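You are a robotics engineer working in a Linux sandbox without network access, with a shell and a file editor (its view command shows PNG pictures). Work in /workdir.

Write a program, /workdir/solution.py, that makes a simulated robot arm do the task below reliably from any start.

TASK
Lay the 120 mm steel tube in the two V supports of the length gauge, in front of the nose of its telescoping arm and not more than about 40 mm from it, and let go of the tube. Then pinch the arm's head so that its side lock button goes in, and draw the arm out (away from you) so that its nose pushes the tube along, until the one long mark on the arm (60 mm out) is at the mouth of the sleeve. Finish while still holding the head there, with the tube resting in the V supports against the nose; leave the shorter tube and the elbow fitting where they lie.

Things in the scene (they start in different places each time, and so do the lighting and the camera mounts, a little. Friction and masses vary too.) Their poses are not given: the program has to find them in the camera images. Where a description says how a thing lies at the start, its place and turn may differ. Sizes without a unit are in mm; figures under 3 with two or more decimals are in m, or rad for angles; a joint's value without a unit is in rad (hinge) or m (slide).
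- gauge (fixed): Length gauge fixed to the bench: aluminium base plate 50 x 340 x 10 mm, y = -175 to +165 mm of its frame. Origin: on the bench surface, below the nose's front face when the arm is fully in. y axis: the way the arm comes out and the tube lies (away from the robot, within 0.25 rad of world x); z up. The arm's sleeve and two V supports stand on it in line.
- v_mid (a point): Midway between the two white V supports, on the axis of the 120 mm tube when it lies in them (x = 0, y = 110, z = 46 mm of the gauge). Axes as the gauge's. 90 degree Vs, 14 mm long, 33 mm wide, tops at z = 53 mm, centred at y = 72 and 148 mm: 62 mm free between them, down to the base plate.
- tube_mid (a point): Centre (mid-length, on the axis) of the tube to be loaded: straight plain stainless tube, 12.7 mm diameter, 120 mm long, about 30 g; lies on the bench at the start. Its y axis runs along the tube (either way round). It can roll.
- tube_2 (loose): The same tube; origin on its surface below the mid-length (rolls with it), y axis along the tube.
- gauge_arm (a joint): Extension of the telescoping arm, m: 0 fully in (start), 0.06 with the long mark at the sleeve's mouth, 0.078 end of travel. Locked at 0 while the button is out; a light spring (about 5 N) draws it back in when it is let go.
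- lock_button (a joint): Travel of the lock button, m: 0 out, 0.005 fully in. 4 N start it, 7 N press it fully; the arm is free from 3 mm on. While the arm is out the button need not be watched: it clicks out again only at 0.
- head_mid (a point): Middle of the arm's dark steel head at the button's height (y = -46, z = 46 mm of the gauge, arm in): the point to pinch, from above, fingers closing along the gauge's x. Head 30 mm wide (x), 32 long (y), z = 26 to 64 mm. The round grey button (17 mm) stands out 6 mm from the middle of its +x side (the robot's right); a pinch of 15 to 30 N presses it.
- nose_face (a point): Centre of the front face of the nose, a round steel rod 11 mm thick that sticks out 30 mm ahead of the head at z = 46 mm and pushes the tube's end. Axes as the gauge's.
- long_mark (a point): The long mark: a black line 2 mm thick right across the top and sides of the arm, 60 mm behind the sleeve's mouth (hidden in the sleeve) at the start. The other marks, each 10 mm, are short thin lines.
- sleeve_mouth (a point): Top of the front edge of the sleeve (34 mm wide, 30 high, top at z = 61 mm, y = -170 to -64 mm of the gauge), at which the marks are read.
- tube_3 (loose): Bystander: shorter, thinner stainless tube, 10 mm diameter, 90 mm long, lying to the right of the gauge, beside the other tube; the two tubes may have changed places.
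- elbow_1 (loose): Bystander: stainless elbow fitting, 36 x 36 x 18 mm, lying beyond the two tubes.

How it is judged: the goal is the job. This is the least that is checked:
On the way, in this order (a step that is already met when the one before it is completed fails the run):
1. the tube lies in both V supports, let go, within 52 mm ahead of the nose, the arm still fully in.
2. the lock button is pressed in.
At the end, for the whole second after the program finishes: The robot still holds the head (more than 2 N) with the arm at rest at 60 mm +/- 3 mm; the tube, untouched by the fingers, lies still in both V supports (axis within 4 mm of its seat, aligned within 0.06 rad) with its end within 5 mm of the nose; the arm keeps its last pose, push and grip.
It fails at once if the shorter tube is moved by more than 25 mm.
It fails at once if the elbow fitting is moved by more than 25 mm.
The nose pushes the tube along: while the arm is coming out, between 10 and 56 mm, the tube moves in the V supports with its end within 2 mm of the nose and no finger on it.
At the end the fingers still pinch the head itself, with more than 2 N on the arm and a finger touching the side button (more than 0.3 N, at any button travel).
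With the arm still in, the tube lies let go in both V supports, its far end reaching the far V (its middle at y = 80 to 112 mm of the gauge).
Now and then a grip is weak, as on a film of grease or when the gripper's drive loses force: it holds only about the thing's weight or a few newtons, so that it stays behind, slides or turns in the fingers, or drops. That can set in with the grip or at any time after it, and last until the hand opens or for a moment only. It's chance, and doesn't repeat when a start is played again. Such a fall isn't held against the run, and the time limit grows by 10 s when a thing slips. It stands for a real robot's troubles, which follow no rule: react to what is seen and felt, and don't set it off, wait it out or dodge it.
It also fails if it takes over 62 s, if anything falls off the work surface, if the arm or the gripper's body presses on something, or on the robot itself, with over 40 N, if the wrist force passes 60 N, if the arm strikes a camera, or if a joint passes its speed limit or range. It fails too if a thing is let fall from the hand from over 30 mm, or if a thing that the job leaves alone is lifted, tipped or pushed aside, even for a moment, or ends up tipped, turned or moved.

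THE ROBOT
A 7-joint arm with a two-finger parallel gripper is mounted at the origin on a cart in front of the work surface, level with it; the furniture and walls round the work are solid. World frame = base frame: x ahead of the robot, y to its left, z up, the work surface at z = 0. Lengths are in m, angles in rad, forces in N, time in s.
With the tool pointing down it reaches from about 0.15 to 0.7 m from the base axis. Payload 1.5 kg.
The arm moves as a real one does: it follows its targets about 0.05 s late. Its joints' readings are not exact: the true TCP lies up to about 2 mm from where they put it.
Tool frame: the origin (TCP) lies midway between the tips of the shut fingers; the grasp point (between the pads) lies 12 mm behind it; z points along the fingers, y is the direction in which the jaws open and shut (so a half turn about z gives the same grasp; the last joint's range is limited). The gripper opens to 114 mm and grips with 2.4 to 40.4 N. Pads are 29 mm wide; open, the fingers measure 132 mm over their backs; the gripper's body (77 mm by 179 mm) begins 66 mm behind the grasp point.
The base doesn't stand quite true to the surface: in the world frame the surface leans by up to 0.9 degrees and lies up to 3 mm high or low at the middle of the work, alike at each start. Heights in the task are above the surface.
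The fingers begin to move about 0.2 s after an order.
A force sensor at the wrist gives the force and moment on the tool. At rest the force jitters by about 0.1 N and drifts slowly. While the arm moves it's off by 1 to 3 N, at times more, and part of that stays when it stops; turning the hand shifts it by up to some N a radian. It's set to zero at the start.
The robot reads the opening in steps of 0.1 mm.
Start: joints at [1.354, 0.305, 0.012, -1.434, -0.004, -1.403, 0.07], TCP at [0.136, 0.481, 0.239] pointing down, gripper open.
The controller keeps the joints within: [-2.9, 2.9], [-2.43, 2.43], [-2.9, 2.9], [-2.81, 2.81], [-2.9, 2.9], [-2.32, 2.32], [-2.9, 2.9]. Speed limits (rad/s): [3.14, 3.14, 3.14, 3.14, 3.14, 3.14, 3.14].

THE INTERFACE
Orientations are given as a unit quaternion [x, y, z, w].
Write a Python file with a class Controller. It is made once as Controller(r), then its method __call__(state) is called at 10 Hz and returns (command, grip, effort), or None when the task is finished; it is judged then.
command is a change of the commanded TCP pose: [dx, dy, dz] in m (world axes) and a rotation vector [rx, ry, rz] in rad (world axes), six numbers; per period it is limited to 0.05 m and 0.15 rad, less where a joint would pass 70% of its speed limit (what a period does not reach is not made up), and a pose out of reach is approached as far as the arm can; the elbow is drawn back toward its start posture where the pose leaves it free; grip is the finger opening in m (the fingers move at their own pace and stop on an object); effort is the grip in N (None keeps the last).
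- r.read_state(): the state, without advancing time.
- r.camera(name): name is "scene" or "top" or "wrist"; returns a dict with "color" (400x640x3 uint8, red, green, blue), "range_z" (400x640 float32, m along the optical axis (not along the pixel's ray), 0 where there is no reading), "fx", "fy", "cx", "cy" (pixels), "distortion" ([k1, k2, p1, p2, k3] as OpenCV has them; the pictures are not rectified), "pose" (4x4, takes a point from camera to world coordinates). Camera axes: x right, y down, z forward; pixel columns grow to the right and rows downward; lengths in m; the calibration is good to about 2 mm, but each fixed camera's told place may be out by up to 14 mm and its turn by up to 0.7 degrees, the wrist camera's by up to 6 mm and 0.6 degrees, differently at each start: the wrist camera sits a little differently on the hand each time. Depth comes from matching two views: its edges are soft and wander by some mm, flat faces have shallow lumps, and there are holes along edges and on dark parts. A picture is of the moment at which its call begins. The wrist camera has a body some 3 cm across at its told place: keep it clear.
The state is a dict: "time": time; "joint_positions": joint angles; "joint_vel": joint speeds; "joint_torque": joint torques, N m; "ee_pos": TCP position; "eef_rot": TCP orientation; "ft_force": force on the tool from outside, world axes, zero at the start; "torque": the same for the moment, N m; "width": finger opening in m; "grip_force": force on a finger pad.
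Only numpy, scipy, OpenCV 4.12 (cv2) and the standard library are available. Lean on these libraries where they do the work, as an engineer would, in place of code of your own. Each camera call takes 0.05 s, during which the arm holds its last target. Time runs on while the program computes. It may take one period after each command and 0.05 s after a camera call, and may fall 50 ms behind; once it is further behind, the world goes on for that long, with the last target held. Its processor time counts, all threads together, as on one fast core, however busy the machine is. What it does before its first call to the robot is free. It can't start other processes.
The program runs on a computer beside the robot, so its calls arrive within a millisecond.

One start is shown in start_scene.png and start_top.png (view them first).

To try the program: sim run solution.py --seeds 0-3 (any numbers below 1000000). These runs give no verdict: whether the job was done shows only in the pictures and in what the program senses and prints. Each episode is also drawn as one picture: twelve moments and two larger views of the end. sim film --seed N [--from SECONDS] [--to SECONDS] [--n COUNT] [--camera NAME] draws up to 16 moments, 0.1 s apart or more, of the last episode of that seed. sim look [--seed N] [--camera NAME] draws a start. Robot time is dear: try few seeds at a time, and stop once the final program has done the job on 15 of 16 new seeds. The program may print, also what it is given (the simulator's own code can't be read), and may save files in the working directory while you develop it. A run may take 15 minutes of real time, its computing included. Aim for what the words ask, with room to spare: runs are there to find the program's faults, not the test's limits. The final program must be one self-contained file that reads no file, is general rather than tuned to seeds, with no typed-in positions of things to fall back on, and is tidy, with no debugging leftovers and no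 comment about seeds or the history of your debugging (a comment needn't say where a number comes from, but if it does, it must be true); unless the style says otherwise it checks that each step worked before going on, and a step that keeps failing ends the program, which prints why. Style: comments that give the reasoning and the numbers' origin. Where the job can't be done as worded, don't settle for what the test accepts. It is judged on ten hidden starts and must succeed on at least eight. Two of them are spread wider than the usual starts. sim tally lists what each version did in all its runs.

```bash
cd /workdir; ls -la; sim --help; sim run --help; nproc
```

View /workdir/start_scene.png

View /workdir/start_top.png

```text
total 648
drwxr-xr-x  3 agent agent   4096 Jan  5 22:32 .
drwxr-xr-x 23 root  root    4096 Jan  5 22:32 ..
drwxr-xr-x  2 agent agent   4096 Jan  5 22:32 pics
-rw-r--r--  1 agent agent 277522 Jan  1  1970 start_scene.png
-rw-r--r--  1 agent agent 370037 Jan  1  1970 start_top.png
usage: sim [-h] {run,look,film,tally} ...

positional arguments:
  {run,look,film,tally}

options:
  -h, --help            show this help message and exit
usage: sim run [-h] [--seeds SEEDS] [--film] program

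positional arguments:
  program

options:
  -h, --help     show this help message and exit
  --seeds SEEDS
  --film
4
```

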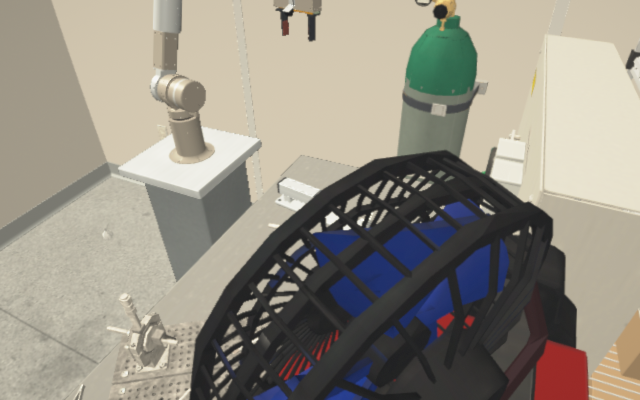

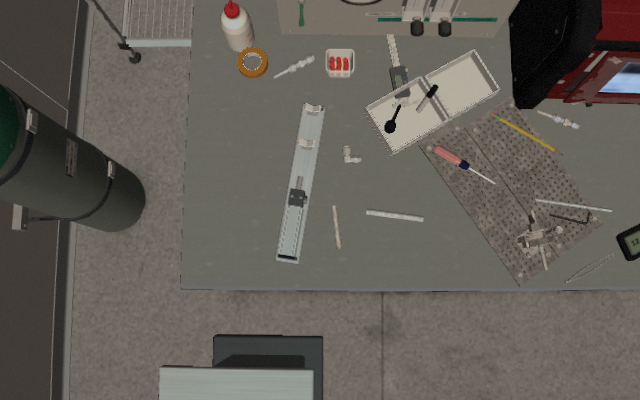

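```bash
cd /workdir; sim look --help; sim film --help; for s in 1 2 3 4 5 6; do sim look --seed $s --camera top; done; sim look --seed 1 --camera wrist; sim look --seed 1 --camera scene; ls pics; sim tally; python3 -c "import cv2,scipy,matplotlib; print(scipy.__version__)"
```

```text
usage: sim look [-h] [--seed SEED] [--camera CAMERA]

options:
  -h, --help       show this help message and exit
  --seed SEED
  --camera CAMERA
usage: sim film [-h] [--seed SEED] [--from START] [--to STOP] [--n N]
                [--camera CAMERA]

options:
  -h, --help       show this help message and exit
  --seed SEED
  --from START
  --to STOP
  --n N
  --camera CAMERA
picture: /workdir/pics/look_1.png
picture: /workdir/pics/look_2.png
picture: /workdir/pics/look_3.png
picture: /workdir/pics/look_4.png
picture: /workdir/pics/look_5.png
picture: /workdir/pics/look_6.png
picture: /workdir/pics/look_7.png
picture: /workdir/pics/look_8.png
look_1.png
look_2.png
look_3.png
look_4.png
look_5.png
look_6.png
look_7.png
look_8.png
no runs yet
Traceback (most recent call last):
  File "<string>", line 1, in <module>
    import cv2,scipy,matplotlib; print(scipy.__version__)
    ^^^^^^^^^^^^^^^^^^^^^^^^^^^
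ModuleNotFoundError: No module named 'matplotlib'
```

```bash
cd /workdir; python3 -c "
import cv2,numpy as np
I=[cv2.imread(f'pics/look_{i}.png') for i in range(1,9)]
print([i.shape for i in I])
cv2.imwrite('m.png',np.vstack([np.hstack(I[i:i+2]) for i in range(0,8,2)]))"
```

View /workdir/m.png

```text
[(400, 640, 3), (400, 640, 3), (400, 640, 3), (400, 640, 3), (400, 640, 3), (400, 640, 3), (400, 640, 3), (400, 640, 3)]
```

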